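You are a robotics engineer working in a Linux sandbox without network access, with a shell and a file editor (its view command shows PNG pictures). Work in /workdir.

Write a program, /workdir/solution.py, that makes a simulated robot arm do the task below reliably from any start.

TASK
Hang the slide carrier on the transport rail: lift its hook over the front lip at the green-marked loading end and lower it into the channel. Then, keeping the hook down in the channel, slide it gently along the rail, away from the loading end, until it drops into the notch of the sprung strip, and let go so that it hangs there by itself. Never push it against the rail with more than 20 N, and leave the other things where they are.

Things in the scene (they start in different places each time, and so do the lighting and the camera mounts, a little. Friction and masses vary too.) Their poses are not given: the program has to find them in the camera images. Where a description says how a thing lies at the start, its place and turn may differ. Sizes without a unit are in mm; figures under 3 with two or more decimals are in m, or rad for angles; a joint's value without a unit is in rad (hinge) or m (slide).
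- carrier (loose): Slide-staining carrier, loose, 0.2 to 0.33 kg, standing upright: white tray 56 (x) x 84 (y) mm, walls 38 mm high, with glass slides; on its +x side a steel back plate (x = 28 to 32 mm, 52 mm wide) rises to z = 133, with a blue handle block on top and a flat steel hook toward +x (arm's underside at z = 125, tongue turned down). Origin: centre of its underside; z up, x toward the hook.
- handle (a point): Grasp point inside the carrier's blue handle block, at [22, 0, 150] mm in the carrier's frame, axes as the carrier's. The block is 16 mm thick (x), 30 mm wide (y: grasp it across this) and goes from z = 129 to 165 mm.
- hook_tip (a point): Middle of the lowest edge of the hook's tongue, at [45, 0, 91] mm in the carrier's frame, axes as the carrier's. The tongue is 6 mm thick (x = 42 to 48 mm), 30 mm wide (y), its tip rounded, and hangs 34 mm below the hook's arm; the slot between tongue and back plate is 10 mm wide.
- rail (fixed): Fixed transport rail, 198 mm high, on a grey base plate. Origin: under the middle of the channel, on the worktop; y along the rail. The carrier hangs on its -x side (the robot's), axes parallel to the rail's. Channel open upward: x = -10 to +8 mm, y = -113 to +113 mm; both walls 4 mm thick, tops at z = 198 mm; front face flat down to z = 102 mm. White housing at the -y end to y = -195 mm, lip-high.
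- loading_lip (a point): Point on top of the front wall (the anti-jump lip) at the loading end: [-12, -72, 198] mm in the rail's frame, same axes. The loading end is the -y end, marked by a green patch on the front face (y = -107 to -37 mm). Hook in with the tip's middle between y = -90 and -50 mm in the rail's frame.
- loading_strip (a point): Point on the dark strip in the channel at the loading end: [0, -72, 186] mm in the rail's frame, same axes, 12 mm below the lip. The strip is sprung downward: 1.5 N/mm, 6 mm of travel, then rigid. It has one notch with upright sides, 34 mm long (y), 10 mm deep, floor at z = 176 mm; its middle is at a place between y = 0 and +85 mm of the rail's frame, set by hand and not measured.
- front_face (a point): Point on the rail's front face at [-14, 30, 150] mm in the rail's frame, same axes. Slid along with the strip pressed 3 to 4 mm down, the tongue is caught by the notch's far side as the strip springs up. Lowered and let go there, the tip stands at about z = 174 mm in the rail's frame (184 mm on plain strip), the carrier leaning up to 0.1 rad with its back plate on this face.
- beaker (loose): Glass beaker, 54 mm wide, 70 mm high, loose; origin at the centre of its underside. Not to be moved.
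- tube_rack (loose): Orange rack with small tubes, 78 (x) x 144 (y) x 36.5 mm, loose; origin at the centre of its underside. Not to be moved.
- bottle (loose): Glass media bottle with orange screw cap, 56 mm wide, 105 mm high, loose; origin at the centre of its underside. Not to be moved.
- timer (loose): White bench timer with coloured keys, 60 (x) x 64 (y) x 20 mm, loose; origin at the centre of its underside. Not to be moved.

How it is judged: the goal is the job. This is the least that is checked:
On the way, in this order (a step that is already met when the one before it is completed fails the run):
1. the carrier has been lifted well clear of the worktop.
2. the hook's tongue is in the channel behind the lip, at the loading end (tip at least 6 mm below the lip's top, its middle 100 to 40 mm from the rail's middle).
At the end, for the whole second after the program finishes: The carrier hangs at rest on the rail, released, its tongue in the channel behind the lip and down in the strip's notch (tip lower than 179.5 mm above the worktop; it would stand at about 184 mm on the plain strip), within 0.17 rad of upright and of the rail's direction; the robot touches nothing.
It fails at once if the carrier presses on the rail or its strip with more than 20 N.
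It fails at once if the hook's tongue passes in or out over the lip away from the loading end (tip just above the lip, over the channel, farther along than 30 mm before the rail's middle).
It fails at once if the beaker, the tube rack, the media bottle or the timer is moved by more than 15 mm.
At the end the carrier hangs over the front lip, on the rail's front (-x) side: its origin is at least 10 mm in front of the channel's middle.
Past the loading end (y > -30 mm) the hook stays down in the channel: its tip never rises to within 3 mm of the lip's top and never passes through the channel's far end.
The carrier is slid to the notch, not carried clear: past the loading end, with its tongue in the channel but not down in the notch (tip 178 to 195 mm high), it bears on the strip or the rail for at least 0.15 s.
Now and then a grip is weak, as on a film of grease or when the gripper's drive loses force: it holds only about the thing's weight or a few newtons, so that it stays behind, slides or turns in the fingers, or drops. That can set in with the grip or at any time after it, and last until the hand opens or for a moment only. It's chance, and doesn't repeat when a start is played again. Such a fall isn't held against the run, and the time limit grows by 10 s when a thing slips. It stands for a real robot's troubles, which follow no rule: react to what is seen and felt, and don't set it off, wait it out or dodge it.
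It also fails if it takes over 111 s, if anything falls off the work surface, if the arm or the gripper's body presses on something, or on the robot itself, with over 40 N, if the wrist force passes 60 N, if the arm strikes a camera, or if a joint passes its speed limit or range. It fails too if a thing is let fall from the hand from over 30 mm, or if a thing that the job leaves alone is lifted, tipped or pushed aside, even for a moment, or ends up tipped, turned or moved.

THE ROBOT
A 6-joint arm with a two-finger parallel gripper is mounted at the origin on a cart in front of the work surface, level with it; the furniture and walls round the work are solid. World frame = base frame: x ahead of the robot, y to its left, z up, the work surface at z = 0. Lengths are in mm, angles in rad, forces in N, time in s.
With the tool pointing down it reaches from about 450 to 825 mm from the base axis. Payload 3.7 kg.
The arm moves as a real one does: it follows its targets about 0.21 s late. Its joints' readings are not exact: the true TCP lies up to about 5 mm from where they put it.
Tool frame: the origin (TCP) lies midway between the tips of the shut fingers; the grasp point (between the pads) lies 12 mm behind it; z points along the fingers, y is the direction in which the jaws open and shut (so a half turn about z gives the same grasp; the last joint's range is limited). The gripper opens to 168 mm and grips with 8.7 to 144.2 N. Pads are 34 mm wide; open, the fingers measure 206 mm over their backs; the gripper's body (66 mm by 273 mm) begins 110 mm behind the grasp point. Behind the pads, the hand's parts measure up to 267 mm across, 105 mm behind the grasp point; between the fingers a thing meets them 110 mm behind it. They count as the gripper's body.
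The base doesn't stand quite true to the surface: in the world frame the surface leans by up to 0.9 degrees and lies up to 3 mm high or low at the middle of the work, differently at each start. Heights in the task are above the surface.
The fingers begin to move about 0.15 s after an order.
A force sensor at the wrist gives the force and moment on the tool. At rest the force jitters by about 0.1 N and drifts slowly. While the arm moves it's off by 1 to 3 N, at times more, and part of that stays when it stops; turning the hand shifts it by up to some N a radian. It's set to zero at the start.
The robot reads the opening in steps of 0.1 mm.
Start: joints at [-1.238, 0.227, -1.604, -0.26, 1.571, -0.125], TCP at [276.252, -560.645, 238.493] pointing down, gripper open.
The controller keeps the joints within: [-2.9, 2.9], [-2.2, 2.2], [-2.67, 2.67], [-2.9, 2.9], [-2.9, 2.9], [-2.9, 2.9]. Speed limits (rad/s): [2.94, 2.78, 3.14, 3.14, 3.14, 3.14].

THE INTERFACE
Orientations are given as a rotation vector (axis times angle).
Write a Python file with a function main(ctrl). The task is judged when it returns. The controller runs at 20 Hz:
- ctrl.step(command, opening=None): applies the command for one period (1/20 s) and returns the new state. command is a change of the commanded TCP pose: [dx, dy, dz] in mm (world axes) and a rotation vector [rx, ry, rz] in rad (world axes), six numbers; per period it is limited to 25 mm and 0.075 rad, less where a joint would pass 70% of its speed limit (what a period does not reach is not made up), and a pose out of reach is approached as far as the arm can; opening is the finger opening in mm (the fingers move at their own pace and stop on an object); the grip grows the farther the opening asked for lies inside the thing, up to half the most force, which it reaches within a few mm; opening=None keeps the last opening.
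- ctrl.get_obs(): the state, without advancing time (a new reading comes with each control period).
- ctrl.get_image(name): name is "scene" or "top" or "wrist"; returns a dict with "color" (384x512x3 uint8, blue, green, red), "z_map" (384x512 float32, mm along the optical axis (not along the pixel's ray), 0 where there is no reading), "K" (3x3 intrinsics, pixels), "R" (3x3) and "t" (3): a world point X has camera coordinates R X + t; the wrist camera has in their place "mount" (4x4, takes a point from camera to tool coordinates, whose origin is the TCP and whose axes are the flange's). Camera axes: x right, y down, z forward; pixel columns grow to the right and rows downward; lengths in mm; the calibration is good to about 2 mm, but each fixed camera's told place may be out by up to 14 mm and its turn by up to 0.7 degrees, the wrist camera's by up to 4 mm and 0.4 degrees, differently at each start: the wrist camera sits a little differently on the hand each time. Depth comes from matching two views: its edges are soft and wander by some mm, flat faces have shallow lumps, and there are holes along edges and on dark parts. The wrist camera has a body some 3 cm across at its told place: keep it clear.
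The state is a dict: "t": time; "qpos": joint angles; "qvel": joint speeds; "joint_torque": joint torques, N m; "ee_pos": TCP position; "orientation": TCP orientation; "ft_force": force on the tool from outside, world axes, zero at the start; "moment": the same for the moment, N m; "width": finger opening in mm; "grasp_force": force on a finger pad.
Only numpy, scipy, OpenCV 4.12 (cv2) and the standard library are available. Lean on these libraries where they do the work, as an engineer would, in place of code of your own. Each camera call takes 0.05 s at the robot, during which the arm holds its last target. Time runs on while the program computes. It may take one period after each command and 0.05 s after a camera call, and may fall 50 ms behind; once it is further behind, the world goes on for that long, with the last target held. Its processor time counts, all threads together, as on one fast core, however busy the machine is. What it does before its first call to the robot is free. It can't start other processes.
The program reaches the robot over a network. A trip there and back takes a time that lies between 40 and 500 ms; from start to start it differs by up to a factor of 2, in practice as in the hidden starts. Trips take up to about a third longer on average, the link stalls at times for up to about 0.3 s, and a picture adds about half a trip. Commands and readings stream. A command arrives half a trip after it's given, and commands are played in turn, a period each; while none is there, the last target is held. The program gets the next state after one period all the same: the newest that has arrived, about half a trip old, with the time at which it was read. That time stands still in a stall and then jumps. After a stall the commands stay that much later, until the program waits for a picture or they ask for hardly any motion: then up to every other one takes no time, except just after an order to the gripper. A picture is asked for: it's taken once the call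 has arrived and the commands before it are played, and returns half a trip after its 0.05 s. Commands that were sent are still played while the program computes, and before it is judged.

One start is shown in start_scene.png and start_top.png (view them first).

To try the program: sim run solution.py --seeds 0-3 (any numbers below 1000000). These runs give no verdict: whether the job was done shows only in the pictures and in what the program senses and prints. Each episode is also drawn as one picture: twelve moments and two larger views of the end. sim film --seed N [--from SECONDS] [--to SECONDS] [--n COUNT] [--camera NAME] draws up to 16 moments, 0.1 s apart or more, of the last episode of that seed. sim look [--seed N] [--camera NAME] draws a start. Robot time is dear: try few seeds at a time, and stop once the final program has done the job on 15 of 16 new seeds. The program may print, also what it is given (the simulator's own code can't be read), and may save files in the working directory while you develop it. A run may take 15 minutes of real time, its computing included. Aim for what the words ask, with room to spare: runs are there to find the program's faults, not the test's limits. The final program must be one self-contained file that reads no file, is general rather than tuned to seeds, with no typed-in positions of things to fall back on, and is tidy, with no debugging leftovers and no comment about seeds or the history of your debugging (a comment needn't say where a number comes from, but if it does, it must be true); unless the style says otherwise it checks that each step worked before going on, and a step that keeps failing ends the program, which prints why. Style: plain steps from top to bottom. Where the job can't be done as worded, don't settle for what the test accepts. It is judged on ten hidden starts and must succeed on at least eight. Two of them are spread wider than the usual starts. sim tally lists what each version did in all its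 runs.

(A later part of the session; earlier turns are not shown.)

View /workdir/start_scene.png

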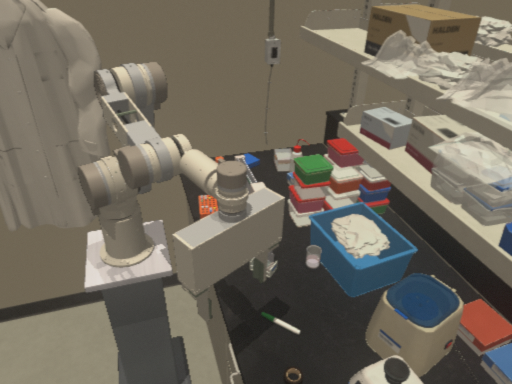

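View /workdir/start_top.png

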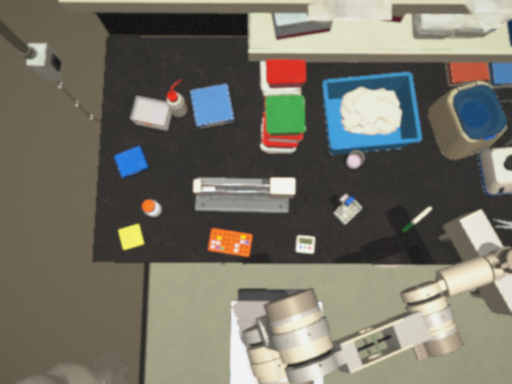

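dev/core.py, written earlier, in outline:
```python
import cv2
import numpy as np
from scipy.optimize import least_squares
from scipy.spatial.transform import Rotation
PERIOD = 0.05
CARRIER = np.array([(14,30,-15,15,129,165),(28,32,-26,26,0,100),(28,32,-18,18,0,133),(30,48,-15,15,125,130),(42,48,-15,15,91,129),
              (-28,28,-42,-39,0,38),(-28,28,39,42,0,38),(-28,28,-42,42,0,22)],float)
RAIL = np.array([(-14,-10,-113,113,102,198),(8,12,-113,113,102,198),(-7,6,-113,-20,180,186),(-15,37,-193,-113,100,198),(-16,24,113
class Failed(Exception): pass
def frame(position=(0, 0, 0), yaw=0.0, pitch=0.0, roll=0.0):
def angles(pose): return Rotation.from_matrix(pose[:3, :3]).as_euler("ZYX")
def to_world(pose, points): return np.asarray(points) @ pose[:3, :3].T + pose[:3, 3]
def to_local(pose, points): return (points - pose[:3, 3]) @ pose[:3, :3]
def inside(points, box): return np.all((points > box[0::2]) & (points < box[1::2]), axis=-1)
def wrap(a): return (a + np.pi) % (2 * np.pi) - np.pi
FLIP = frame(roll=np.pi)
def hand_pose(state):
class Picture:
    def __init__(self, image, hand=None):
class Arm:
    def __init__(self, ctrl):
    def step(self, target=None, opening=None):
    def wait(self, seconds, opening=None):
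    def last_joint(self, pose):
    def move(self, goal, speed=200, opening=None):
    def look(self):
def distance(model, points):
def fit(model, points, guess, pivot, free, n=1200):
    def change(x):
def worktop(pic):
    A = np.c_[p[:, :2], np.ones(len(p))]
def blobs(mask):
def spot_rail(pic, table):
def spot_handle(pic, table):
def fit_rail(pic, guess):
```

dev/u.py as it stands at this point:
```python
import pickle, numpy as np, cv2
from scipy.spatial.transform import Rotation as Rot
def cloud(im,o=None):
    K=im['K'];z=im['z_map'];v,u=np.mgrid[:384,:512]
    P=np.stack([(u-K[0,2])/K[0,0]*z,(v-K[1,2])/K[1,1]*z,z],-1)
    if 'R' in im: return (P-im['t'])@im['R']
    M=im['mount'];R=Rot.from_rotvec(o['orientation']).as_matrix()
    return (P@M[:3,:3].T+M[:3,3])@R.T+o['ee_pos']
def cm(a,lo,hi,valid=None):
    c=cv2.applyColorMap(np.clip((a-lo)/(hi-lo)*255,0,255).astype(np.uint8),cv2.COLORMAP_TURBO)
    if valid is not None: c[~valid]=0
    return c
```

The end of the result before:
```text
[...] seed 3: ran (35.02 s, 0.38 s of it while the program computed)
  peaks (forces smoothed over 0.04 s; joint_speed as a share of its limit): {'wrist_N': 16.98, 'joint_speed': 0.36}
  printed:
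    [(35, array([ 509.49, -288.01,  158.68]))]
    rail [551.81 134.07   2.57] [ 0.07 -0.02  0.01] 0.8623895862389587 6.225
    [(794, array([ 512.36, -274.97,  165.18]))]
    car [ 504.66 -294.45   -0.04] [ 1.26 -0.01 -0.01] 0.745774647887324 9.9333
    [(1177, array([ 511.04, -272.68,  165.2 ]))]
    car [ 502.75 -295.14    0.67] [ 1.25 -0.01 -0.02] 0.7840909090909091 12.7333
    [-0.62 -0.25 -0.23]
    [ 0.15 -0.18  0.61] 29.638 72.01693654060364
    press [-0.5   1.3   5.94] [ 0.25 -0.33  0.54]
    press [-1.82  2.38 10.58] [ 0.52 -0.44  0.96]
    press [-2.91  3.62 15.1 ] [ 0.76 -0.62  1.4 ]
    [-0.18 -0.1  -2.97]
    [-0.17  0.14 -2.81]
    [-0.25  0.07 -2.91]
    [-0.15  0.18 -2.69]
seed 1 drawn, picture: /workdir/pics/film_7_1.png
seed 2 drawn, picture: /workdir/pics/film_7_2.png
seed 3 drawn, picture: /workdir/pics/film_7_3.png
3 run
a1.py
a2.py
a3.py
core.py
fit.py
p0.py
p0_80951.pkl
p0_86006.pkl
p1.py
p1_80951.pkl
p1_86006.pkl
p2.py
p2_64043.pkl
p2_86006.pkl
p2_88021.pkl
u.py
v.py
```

```bash
cd /workdir; cat > dev/a4.py <<'E'
import sys,time,pickle;sys.path.insert(0,'dev')
from core import *
from u import cm
np.set_printoptions(linewidth=200,suppress=True,precision=2)
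def draw(img,model,T,im,Tc,k=4,col=(0,0,255)):
    M=np.linalg.inv(Tc)@T
    for b in model:
        c=(b[0::2]+b[1::2])/2;h=(b[1::2]-b[0::2])/2
        s=np.array([[i,j,l] for i in(-1,1) for j in(-1,1) for l in(-1,1)]);X=(c+s*h)@M[:3,:3].T+M[:3,3];x=X@im['K'].T;x=(x[:,:2]/x[:,2:]+.5)*k-.5
        for a in range(8):
            for b in range(a):
                if (s[a]!=s[b]).sum()==1: cv2.line(img,tuple(np.round(x[a]).astype(int)),tuple(np.round(x[b]).astype(int)),col,1)
if __name__=='__main__':
 out=[]
 for f in ('86006','64043','88021'):
  d=pickle.load(open(f'dev/p2_{f}.pkl','rb'));row=[]
  for i in (3,4,9,10,11):
    n,im,o,_=d['ims'][i];row.append(cv2.resize(im['color'][40:330,130:330],None,fx=2,fy=2,interpolation=0))
  out.append(np.hstack(row))
 cv2.imwrite('m.png',np.vstack(out))
 out=[]
 for f in ('86006','64043','88021'):
  d=pickle.load(open(f'dev/p2_{f}.pkl','rb'));row=[]
  held=inv(hand_pose(d['ims'][4][2]))@d['car']
  for i in (4,10,11):
    n,im,o,_=d['ims'][i];H=hand_pose(o);pic=Picture(im,H);L=to_local(H@held,pic.points);C=im['color'][pic.valid]
    k=inside(L,np.array([-40,90,-45,45,-5,180]));img=np.full((660,660,3),30,np.uint8)
    k1=k&(np.abs(L[:,1])<11);img[((175-L[k1,2])*3.5).astype(int),((L[k1,0]+40)*3.5).astype(int)]=(255,255,255)
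    k1=k&(np.abs(L[:,1])>16);img[((175-L[k1,2])*3.5).astype(int),((L[k1,0]+40)*3.5).astype(int)]=cm(np.abs(L[k1,1:2]),10,45)[:,0]
    for b in CARRIER: cv2.rectangle(img,(int((b[0]+40)*3.5),int((175-b[4])*3.5)),(int((b[1]+40)*3.5),int((175-b[5])*3.5)),(0,0,160))
    row.append(img)
  out.append(np.hstack(row))
 cv2.imwrite('m2.png',np.vstack(out))
E
python3 dev/a4.py
```

View /workdir/m.png

View /workdir/m2.png

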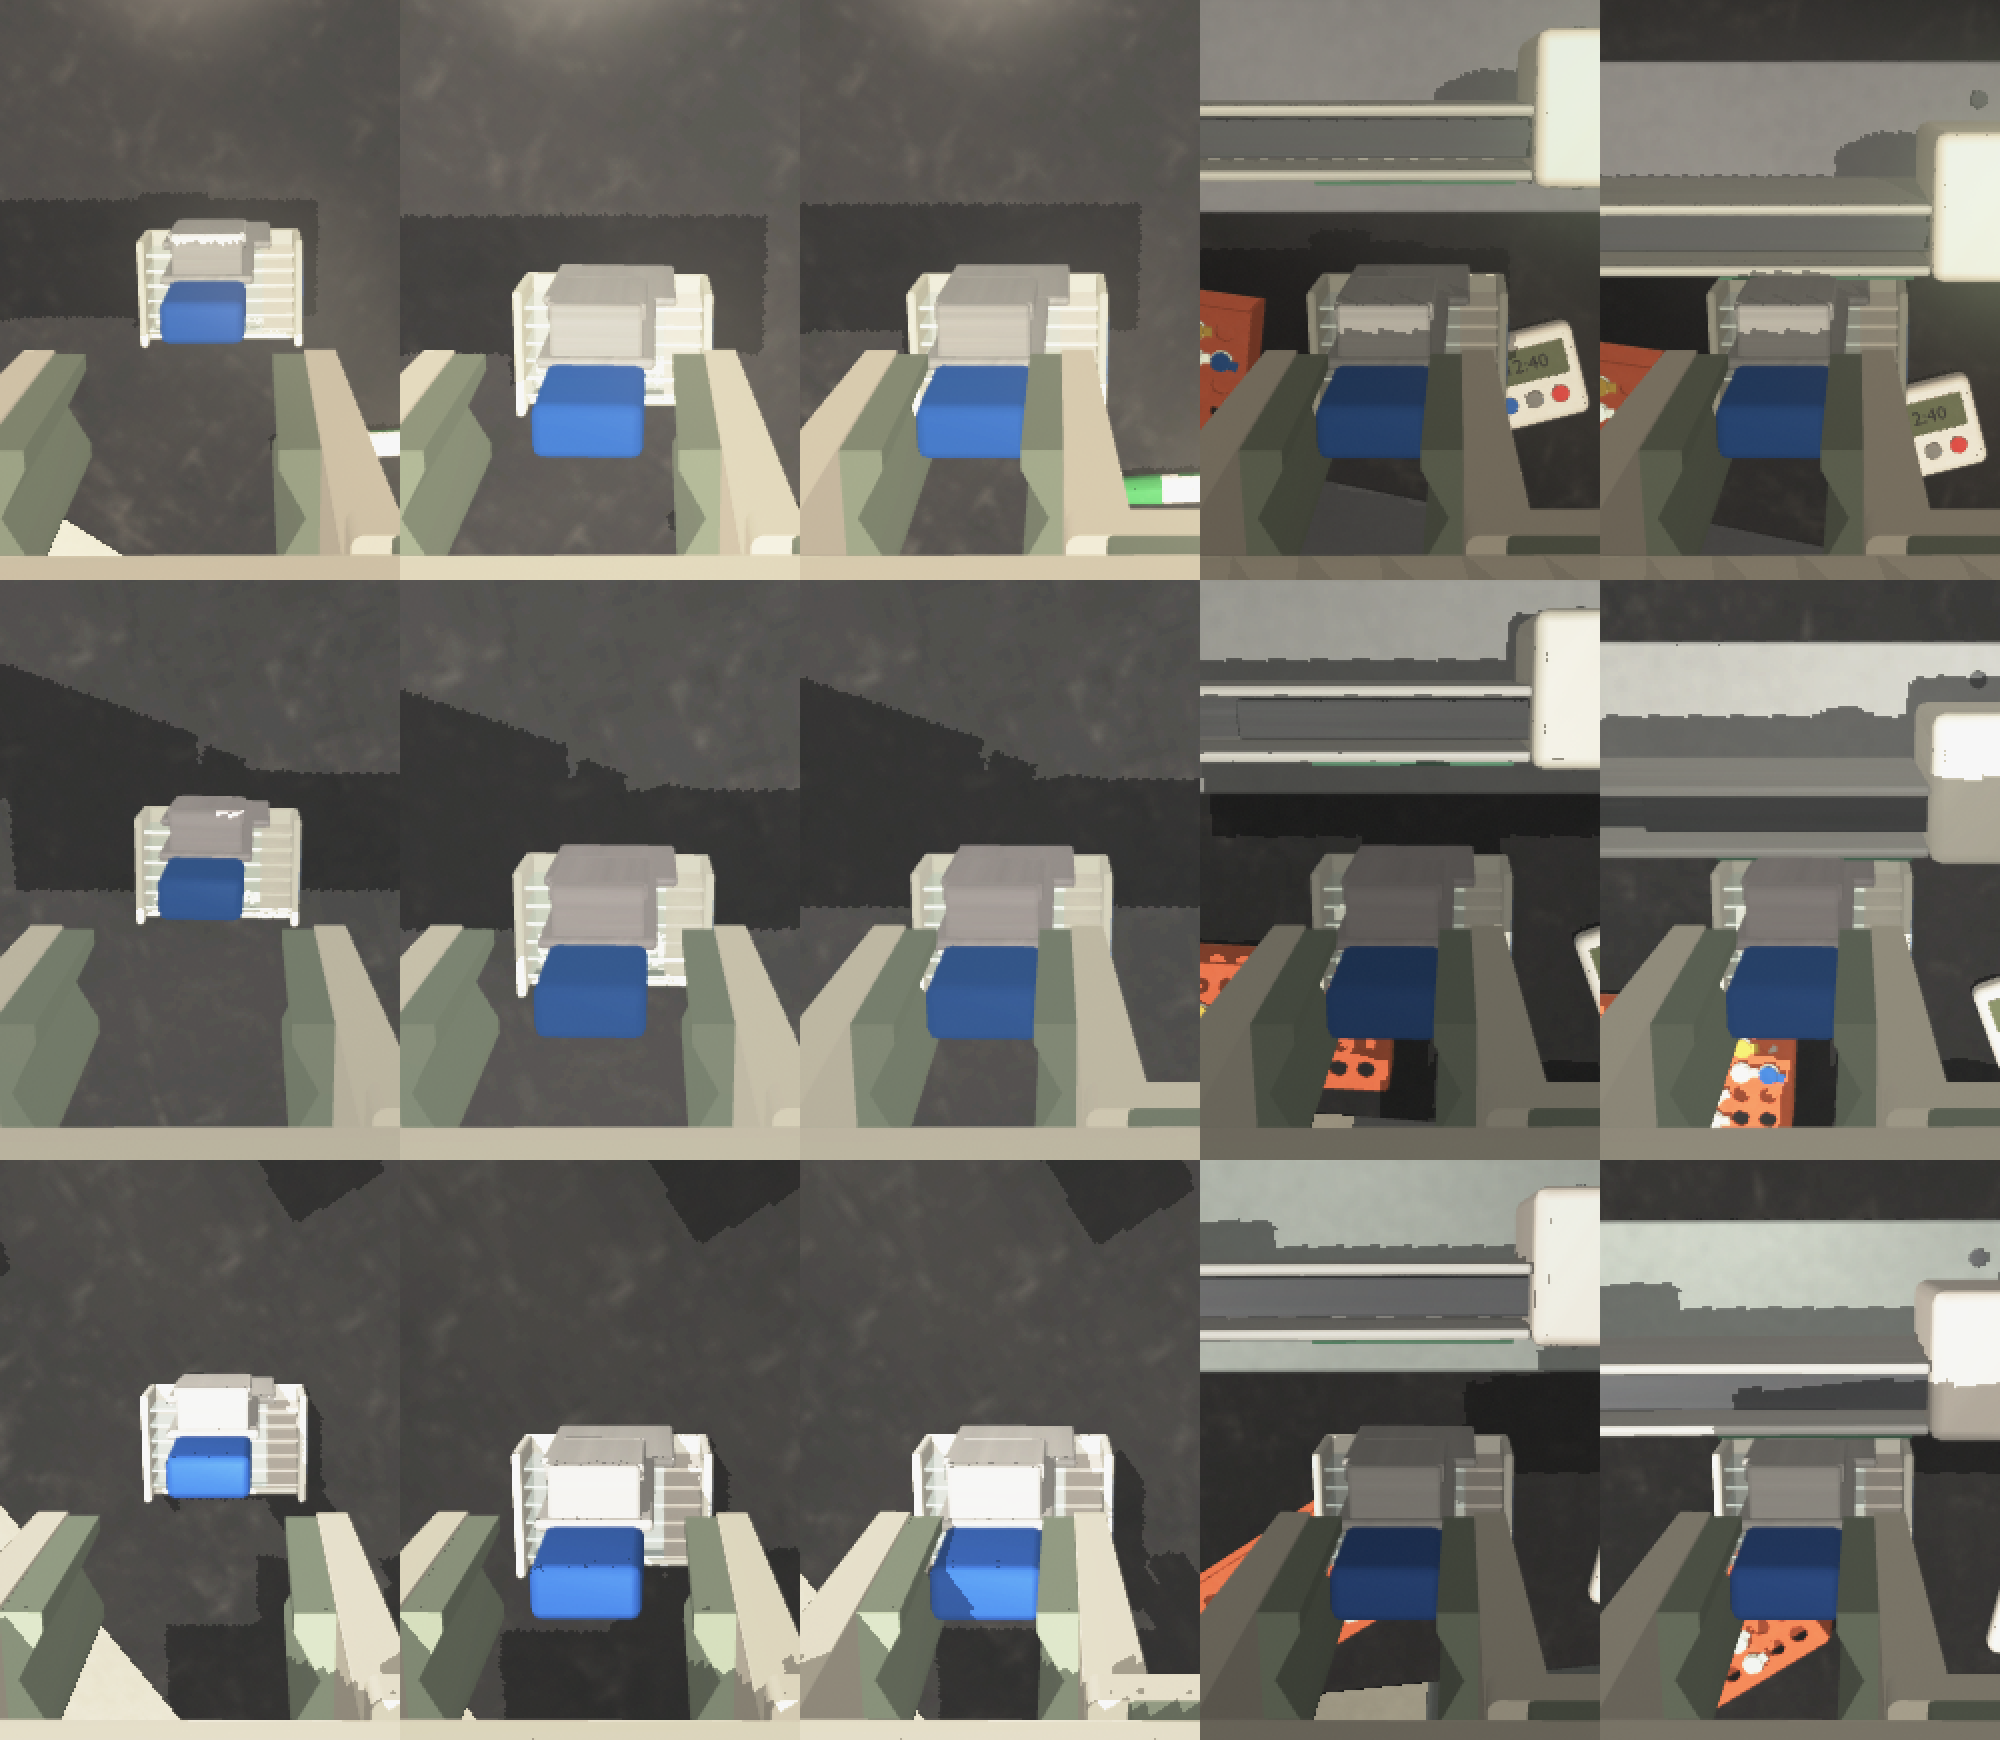

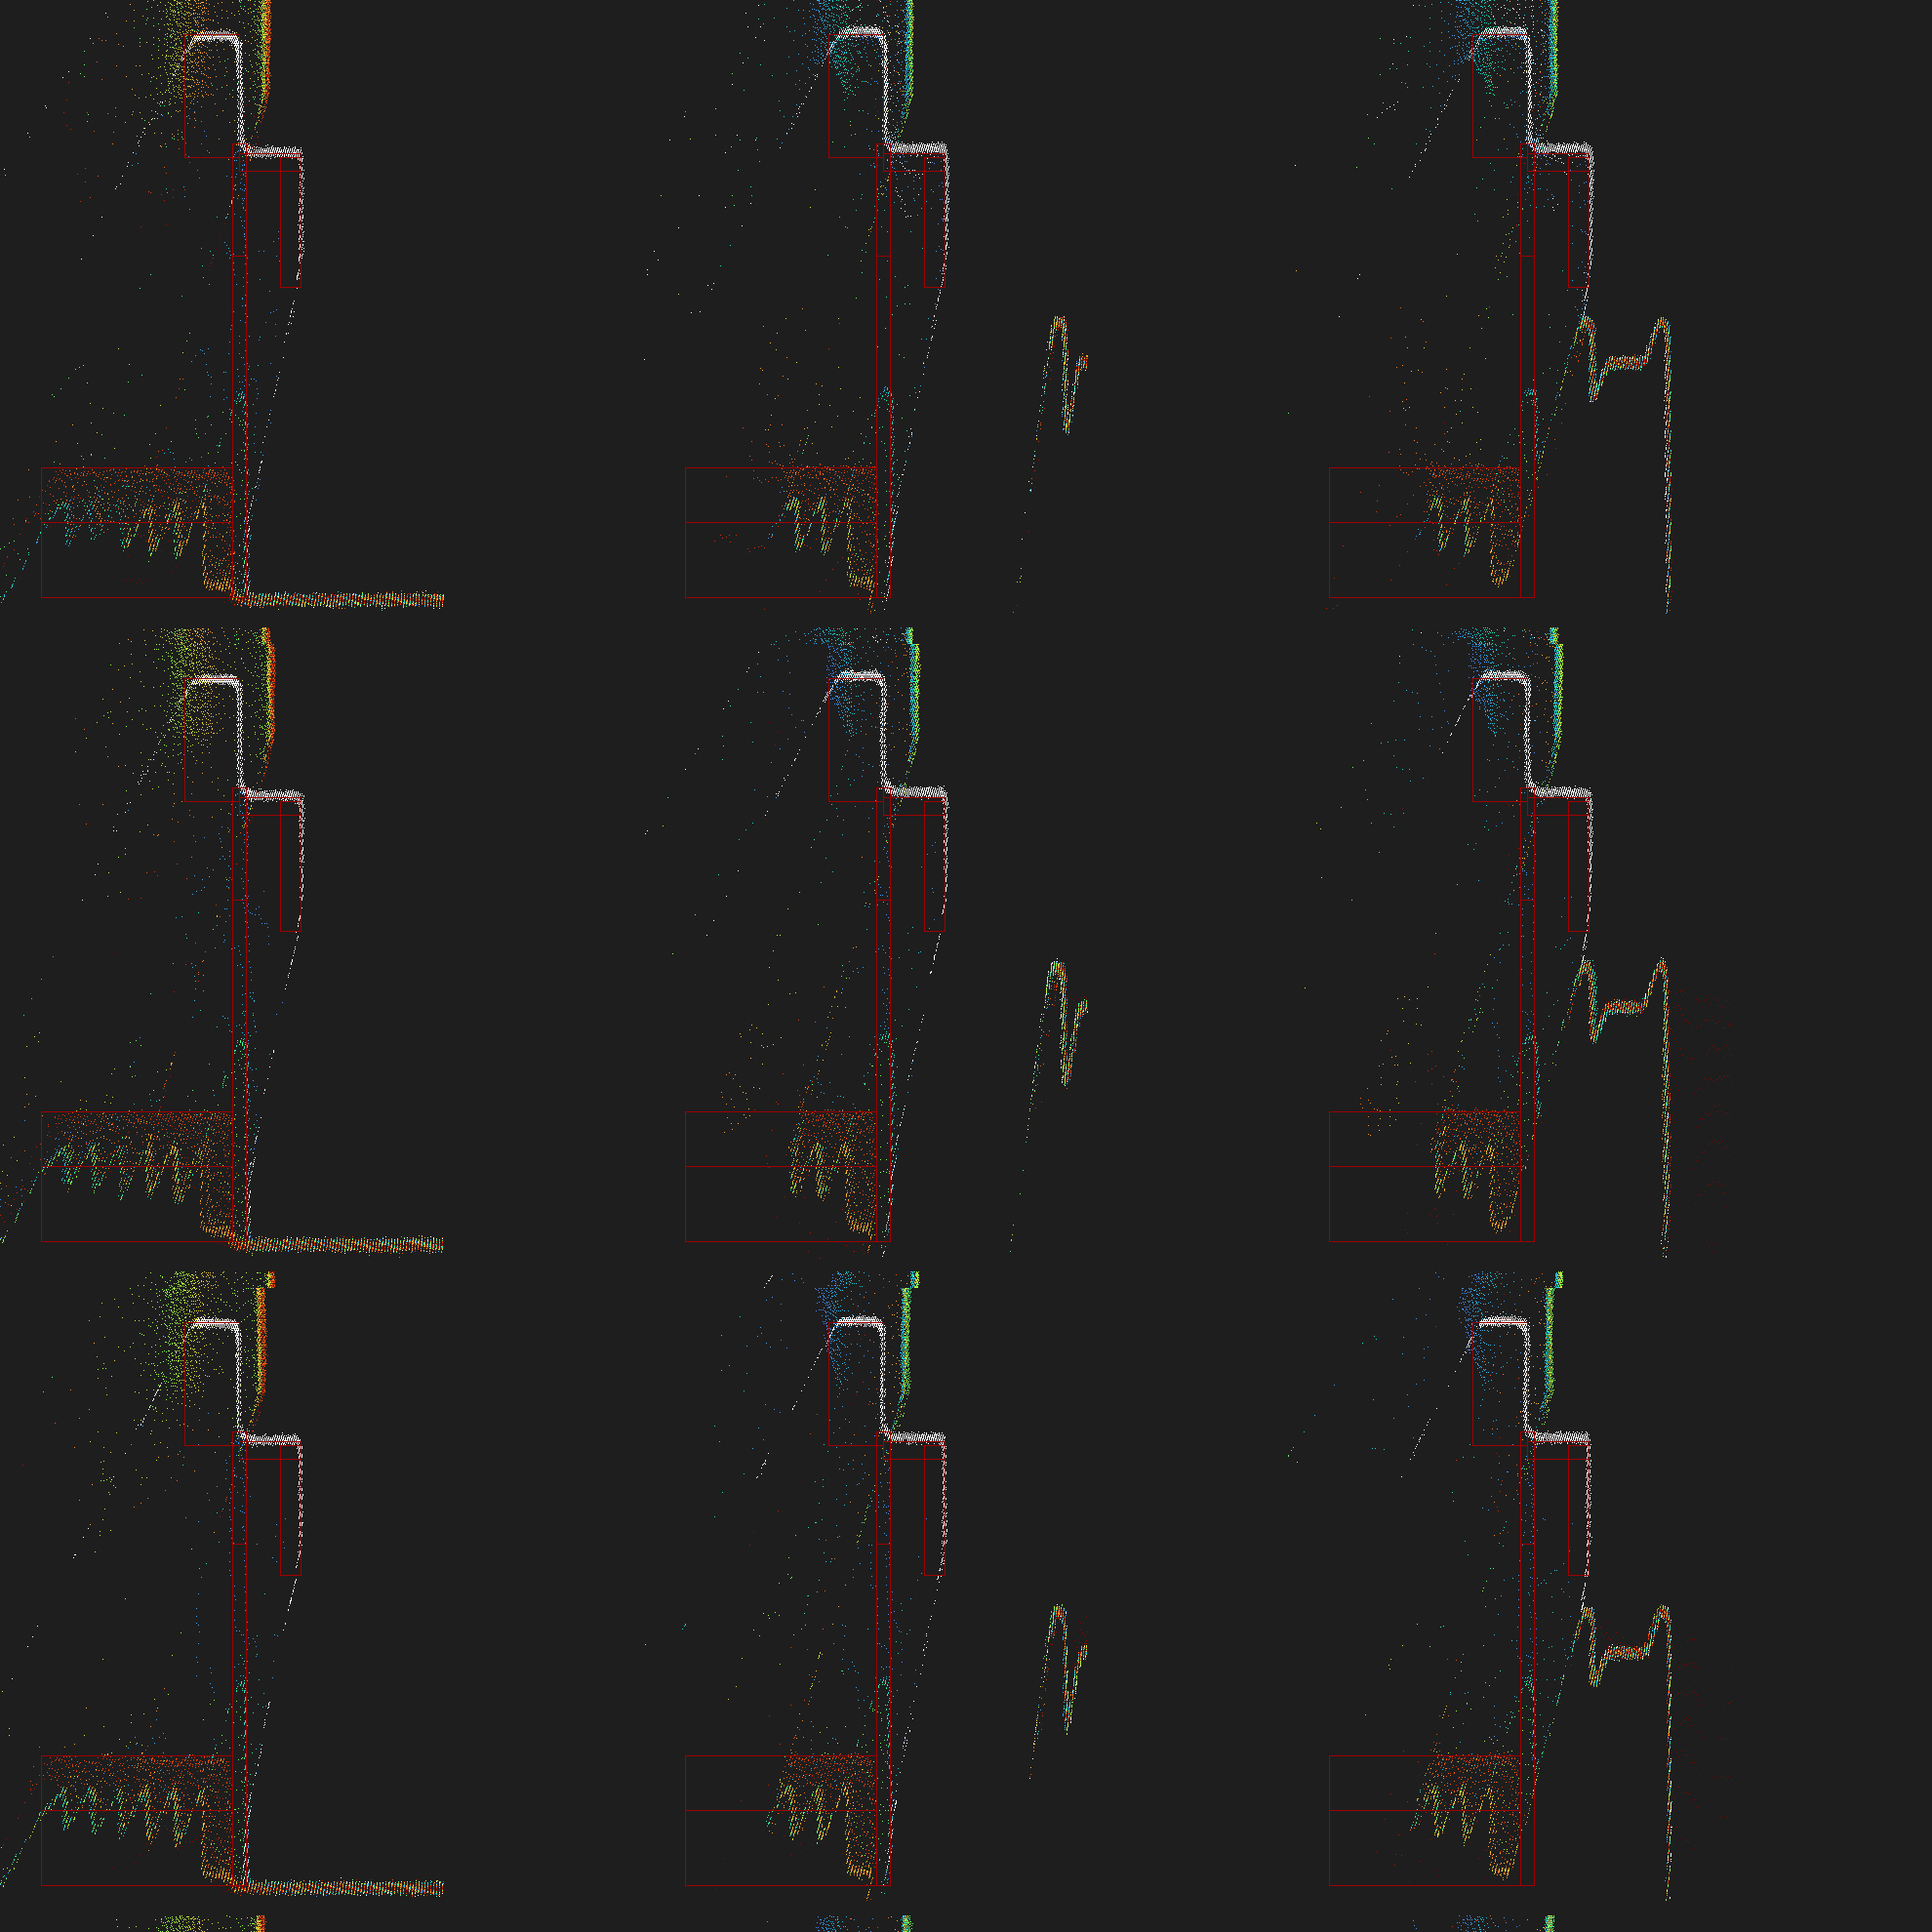

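```bash
cd /workdir; cat > dev/a5.py <<'E'
import sys,time,pickle;sys.path.insert(0,'dev')
from core import *
np.set_printoptions(linewidth=200,suppress=True,precision=2)
for f in [l.split()[-1] for l in open('looks.txt')]:
    hsv=cv2.cvtColor(cv2.imread(f),cv2.COLOR_BGR2HSV);h,s,v=np.moveaxis(hsv,2,0)
    r=[]
    for b in blobs((h>90)&(h<130)&(s>100)&(v>45)):
        y,x=np.nonzero(b)
        if 90<y.mean()<260 and 280<x.mean()<420: r.append((int(b.sum()),int(x.mean()),int(y.mean()),*map(int,np.median(hsv[b],0))))
    print(r)
for f in ('86006','64043','88021'):
  d=pickle.load(open(f'dev/p2_{f}.pkl','rb'))
  n,im,o,_=d['ims'][1];H=hand_pose(o);pic=Picture(im,H);L=to_local(H,pic.points)
  for z in (5,20,40,60,80,95):
    k=inside(L,np.array([10,40,-120,120,z-3,z+3]));q=L[k]
    print(z,[ (np.percentile(q[q[:,1]*s>0,1],[2,98]),np.percentile(q[q[:,1]*s>0,0],90)) for s in(1,-1) if (q[:,1]*s>0).any()])
  for i in (4,5,9,10,11):
    n,im,o,_=d['ims'][i];H=hand_pose(o);pic=Picture(im,H);h,s,v=np.moveaxis(pic.hsv,2,0)
    L=to_local(H,pic.grid[pic.valid&(h>90)&(h<130)&(s>100)&(v>45)]);L=L[inside(L,np.array([-15,15,-25,25,-10,35]))]
    print(i,len(L),np.percentile(L[:,1],[2,98]),np.percentile(L[:,1],[2,98]).mean(),np.median(pic.hsv[260:270,200:220].reshape(-1,3),0))
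  L=d['log'];t=np.array([o['t'] for o,_,_ in L]);F=np.array([o['ft_force'] for o,_,_ in L]);E=np.array([o['ee_pos'] for o,_,_ in L])
  sp=np.r_[0,np.linalg.norm(np.diff(E,axis=0),axis=1)*20];k=t>t[d['ims'][9][3]]
  for a,b in((0,8),(8,25),(25,60),(60,300)): kk=k&(sp>=a)&(sp<b);print(a,b,kk.sum(),F[kk].std(0))
  g=[(round(o['t'],2),o['width'],round(o['grasp_force'])) for o,_,_ in L[d['ims'][4][3]+4:][:24]];print(g)
E
python3 dev/a5.py
```

```text
[(4341, 373, 105, 104, 152, 161), (45, 367, 211, 109, 162, 212)]
[(4448, 367, 99, 102, 165, 150), (57, 402, 189, 109, 174, 191)]
[(4288, 368, 105, 102, 160, 148), (48, 382, 170, 107, 163, 179)]
[(4370, 378, 107, 102, 164, 153), (49, 360, 196, 108, 160, 181)]
[(4214, 364, 103, 100, 153, 151), (57, 369, 182, 108, 162, 172)]
[(4450, 376, 112, 101, 158, 153), (61, 408, 202, 109, 179, 185)]
[(4297, 372, 110, 102, 165, 153), (48, 390, 213, 108, 163, 210)]
[(4272, 376, 97, 101, 135, 161), (42, 375, 189, 108, 162, 204)]
[(4401, 373, 107, 100, 153, 149), (54, 361, 229, 108, 157, 189)]
[(4437, 376, 103, 103, 154, 158), (45, 361, 220, 108, 154, 230)]
[(4325, 375, 103, 103, 166, 156), (46, 383, 192, 109, 170, 214)]
[(4209, 374, 98, 99, 139, 150), (28, 337, 205, 107, 149, 189)]
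[(4252, 375, 105, 100, 152, 145), (42, 351, 165, 108, 158, 194)]
[(4271, 370, 105, 100, 160, 150), (45, 392, 198, 109, 158, 185)]
[(3641, 362, 104, 101, 138, 175), (50, 403, 178, 109, 149, 161)]
[(4230, 371, 114, 102, 158, 158), (48, 365, 176, 108, 159, 190)]
[(4308, 375, 112, 103, 164, 158), (49, 387, 196, 108, 166, 213)]
[(4191, 369, 107, 99, 149, 160), (38, 343, 171, 108, 169, 197)]
[(4444, 378, 101, 104, 169, 152), (50, 357, 217, 109, 154, 210)]
[(3546, 368, 110, 101, 133, 171), (33, 334, 189, 109, 151, 172)]
[(4326, 371, 107, 102, 146, 155), (47, 375, 204, 109, 155, 195)]
[(4285, 369, 105, 101, 162, 152), (43, 374, 222, 109, 165, 206)]
[(4472, 366, 103, 103, 169, 159), (46, 324, 174, 109, 161, 208)]
[(4312, 374, 111, 100, 156, 148), (41, 367, 222, 109, 160, 189)]
5 [(array([30.1 , 48.65]), np.float64(16.187348585822242)), (array([-42.31, -24.07]), np.float64(16.638214099255702))]
20 [(array([30.12, 47.68]), np.float64(16.90042561196597)), (array([-41.55, -24.33]), np.float64(16.848803569543975))]
40 [(array([30.11, 48.77]), np.float64(16.449038166224206)), (array([-42.79, -24.35]), np.float64(16.830020659040166))]
60 [(array([29.49, 49.16]), np.float64(16.763436482055713)), (array([-42.68, -23.86]), np.float64(16.790642611439818))]
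80 [(array([38.7 , 55.72]), np.float64(17.003031500333783)), (array([-45.15, -32.31]), np.float64(16.92082112727639))]
95 [(array([38.16, 48.07]), np.float64(16.947022760155438)), (array([-81.35, -32.22]), np.float64(19.37289192408899))]
4 2291 [-14.17  13.15] -0.507398855220301 [108. 162. 217.]
5 2231 [-9.36 17.28] 3.9590317813947236 [108. 162. 218.]
9 2237 [-9.63 17.58] 3.9739909859589035 [108. 163. 202.]
10 2241 [-9.66 17.6 ] 3.9730967642161037 [108. 165. 104.]
11 2251 [-9.65 17.36] 3.8550013018786284 [108. 165. 109.]
0 8 51 [0.16 0.21 0.13]
8 25 13 [0.34 0.24 0.4 ]
25 60 40 [0.33 0.31 0.26]
60 300 61 [0.48 0.39 0.5 ]
[(14.13, 54.019999999999996, 0), (14.18, 54.019999999999996, 0), (14.23, 54.019999999999996, 0), (14.28, 54.019999999999996, 0), (14.32, 54.019999999999996, 0), (14.38, 54.019999999999996, 0), (14.43, 54.019999999999996, 0), (14.47, 54.019999999999996, 0), (14.53, 54.019999999999996, 0), (14.58, 54.019999999999996, 0), (14.63, 50.662, 0), (14.68, 44.384, 0), (14.73, 37.083999999999996, 2), (14.78, 29.784, 55), (14.83, 29.638, 72), (14.88, 29.638, 72), (14.93, 29.638, 72), (14.98, 29.638, 72), (15.03, 29.638, 72), (15.08, 29.638, 72), (15.13, 29.638, 72), (15.18, 29.638, 72), (15.23, 29.638, 72), (15.28, 29.638, 72)]
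5 [(array([27.86, 50.64]), np.float64(17.72610547423058)), (array([-42.82, -26.9 ]), np.float64(17.79667560780691))]
20 [(array([27.43, 47.93]), np.float64(17.96383844450525)), (array([-44.68, -27.45]), np.float64(18.124406872018184))]
40 [(array([27.2 , 45.84]), np.float64(18.479503661822164)), (array([-44.9 , -26.73]), np.float64(17.749026083656844))]
60 [(array([27.43, 46.42]), np.float64(18.234175217585246)), (array([-45.39, -26.93]), np.float64(18.168197468837352))]
80 [(array([36.07, 51.29]), np.float64(18.38484896780222)), (array([-66.53, -35.57]), np.float64(18.325601296819393))]
95 [(array([22.43, 46.2 ]), np.float64(18.623802377873563)), (array([-78.18, -24.11]), np.float64(20.319827452133207))]
4 2328 [-15.12  12.6 ] -1.2599215484614978 [108. 160. 154.]
5 2285 [-12.4   14.83] 1.2156446553233309 [108. 160. 155.]
9 2285 [-12.38  14.67] 1.1405493504091204 [108. 160. 147.]
10 2279 [-12.45  14.62] 1.0853745662153313 [108. 161.  84.]
11 2282 [-12.43  14.65] 1.1116230307743544 [108. 161. 112.]
0 8 49 [0.23 0.14 0.18]
8 25 19 [0.24 0.4  0.36]
25 60 33 [0.29 0.37 0.34]
60 300 67 [0.5  0.56 0.55]
[(15.19, 54.019999999999996, 0), (15.24, 54.019999999999996, 0), (15.29, 54.019999999999996, 0), (15.34, 54.019999999999996, 0), (15.39, 54.019999999999996, 0), (15.44, 54.019999999999996, 0), (15.5, 54.019999999999996, 0), (15.53, 54.019999999999996, 0), (15.59, 53.727999999999994, 0), (15.64, 49.63999999999999, 0), (15.69, 43.215999999999994, 0), (15.73, 37.083999999999996, 0), (15.79, 29.638, 72), (15.83, 29.638, 72), (15.89, 29.638, 72), (15.93, 29.638, 72), (15.99, 29.638, 72), (16.04, 29.638, 72), (16.09, 29.638, 72), (16.13, 29.638, 72), (16.19, 29.638, 72), (16.24, 29.638, 72), (16.28, 29.638, 72), (16.34, 29.638, 72)]
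5 [(array([26.62, 44.29]), np.float64(15.181599764715392)), (array([-45.51, -27.49]), np.float64(15.487675809105163))]
20 [(array([26.78, 45.98]), np.float64(15.628222283892992)), (array([-44.88, -27.61]), np.float64(15.248363438829125))]
40 [(array([26.49, 44.93]), np.float64(15.447299783484231)), (array([-45.62, -27.71]), np.float64(15.033367803518049))]
60 [(array([26.58, 45.36]), np.float64(15.565313545610032)), (array([-45.57, -27.62]), np.float64(15.1422929530811))]
80 [(array([35.25, 47.87]), np.float64(15.827169608824756)), (array([-46.67, -35.54]), np.float64(15.407790691386097))]
95 [(array([35.16, 59.64]), np.float64(16.080068905661314)), (array([-83.39, -35.33]), np.float64(18.399699572470027))]
4 2299 [-14.   13.4] -0.29951738174536935 [108. 169. 237.]
5 2275 [-13.33  13.65] 0.15682070975516016 [109. 168. 156.]
9 2288 [-13.42  13.87] 0.2260105311773506 [109. 168. 164.]
10 2260 [-13.62  13.85] 0.1121100401764199 [109. 170. 102.]
11 2279 [-13.4   13.65] 0.1266715220348802 [109. 169. 120.]
0 8 52 [0.17 0.14 0.18]
8 25 15 [0.24 0.28 0.39]
25 60 37 [0.4  0.29 0.42]
60 300 55 [0.58 0.53 0.53]
[(15.19, 54.019999999999996, 0), (15.26, 54.019999999999996, 0), (15.3, 54.019999999999996, 0), (15.35, 54.019999999999996, 0), (15.41, 54.019999999999996, 0), (15.46, 54.019999999999996, 0), (15.51, 54.019999999999996, 0), (15.54, 54.019999999999996, 0), (15.6, 54.019999999999996, 0), (15.65, 54.019999999999996, 0), (15.7, 53.436, 0), (15.74, 49.63999999999999, 0), (15.8, 42.048, 0), (15.84, 35.769999999999996, 0), (15.91, 29.638, 72), (15.96, 29.638, 72), (16.0, 29.638, 72), (16.05, 29.638, 72), (16.09, 29.638, 72), (16.16, 29.638, 72), (16.2, 29.638, 72), (16.26, 29.638, 72), (16.3, 29.638, 72), (16.34, 29.638, 72)]
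```

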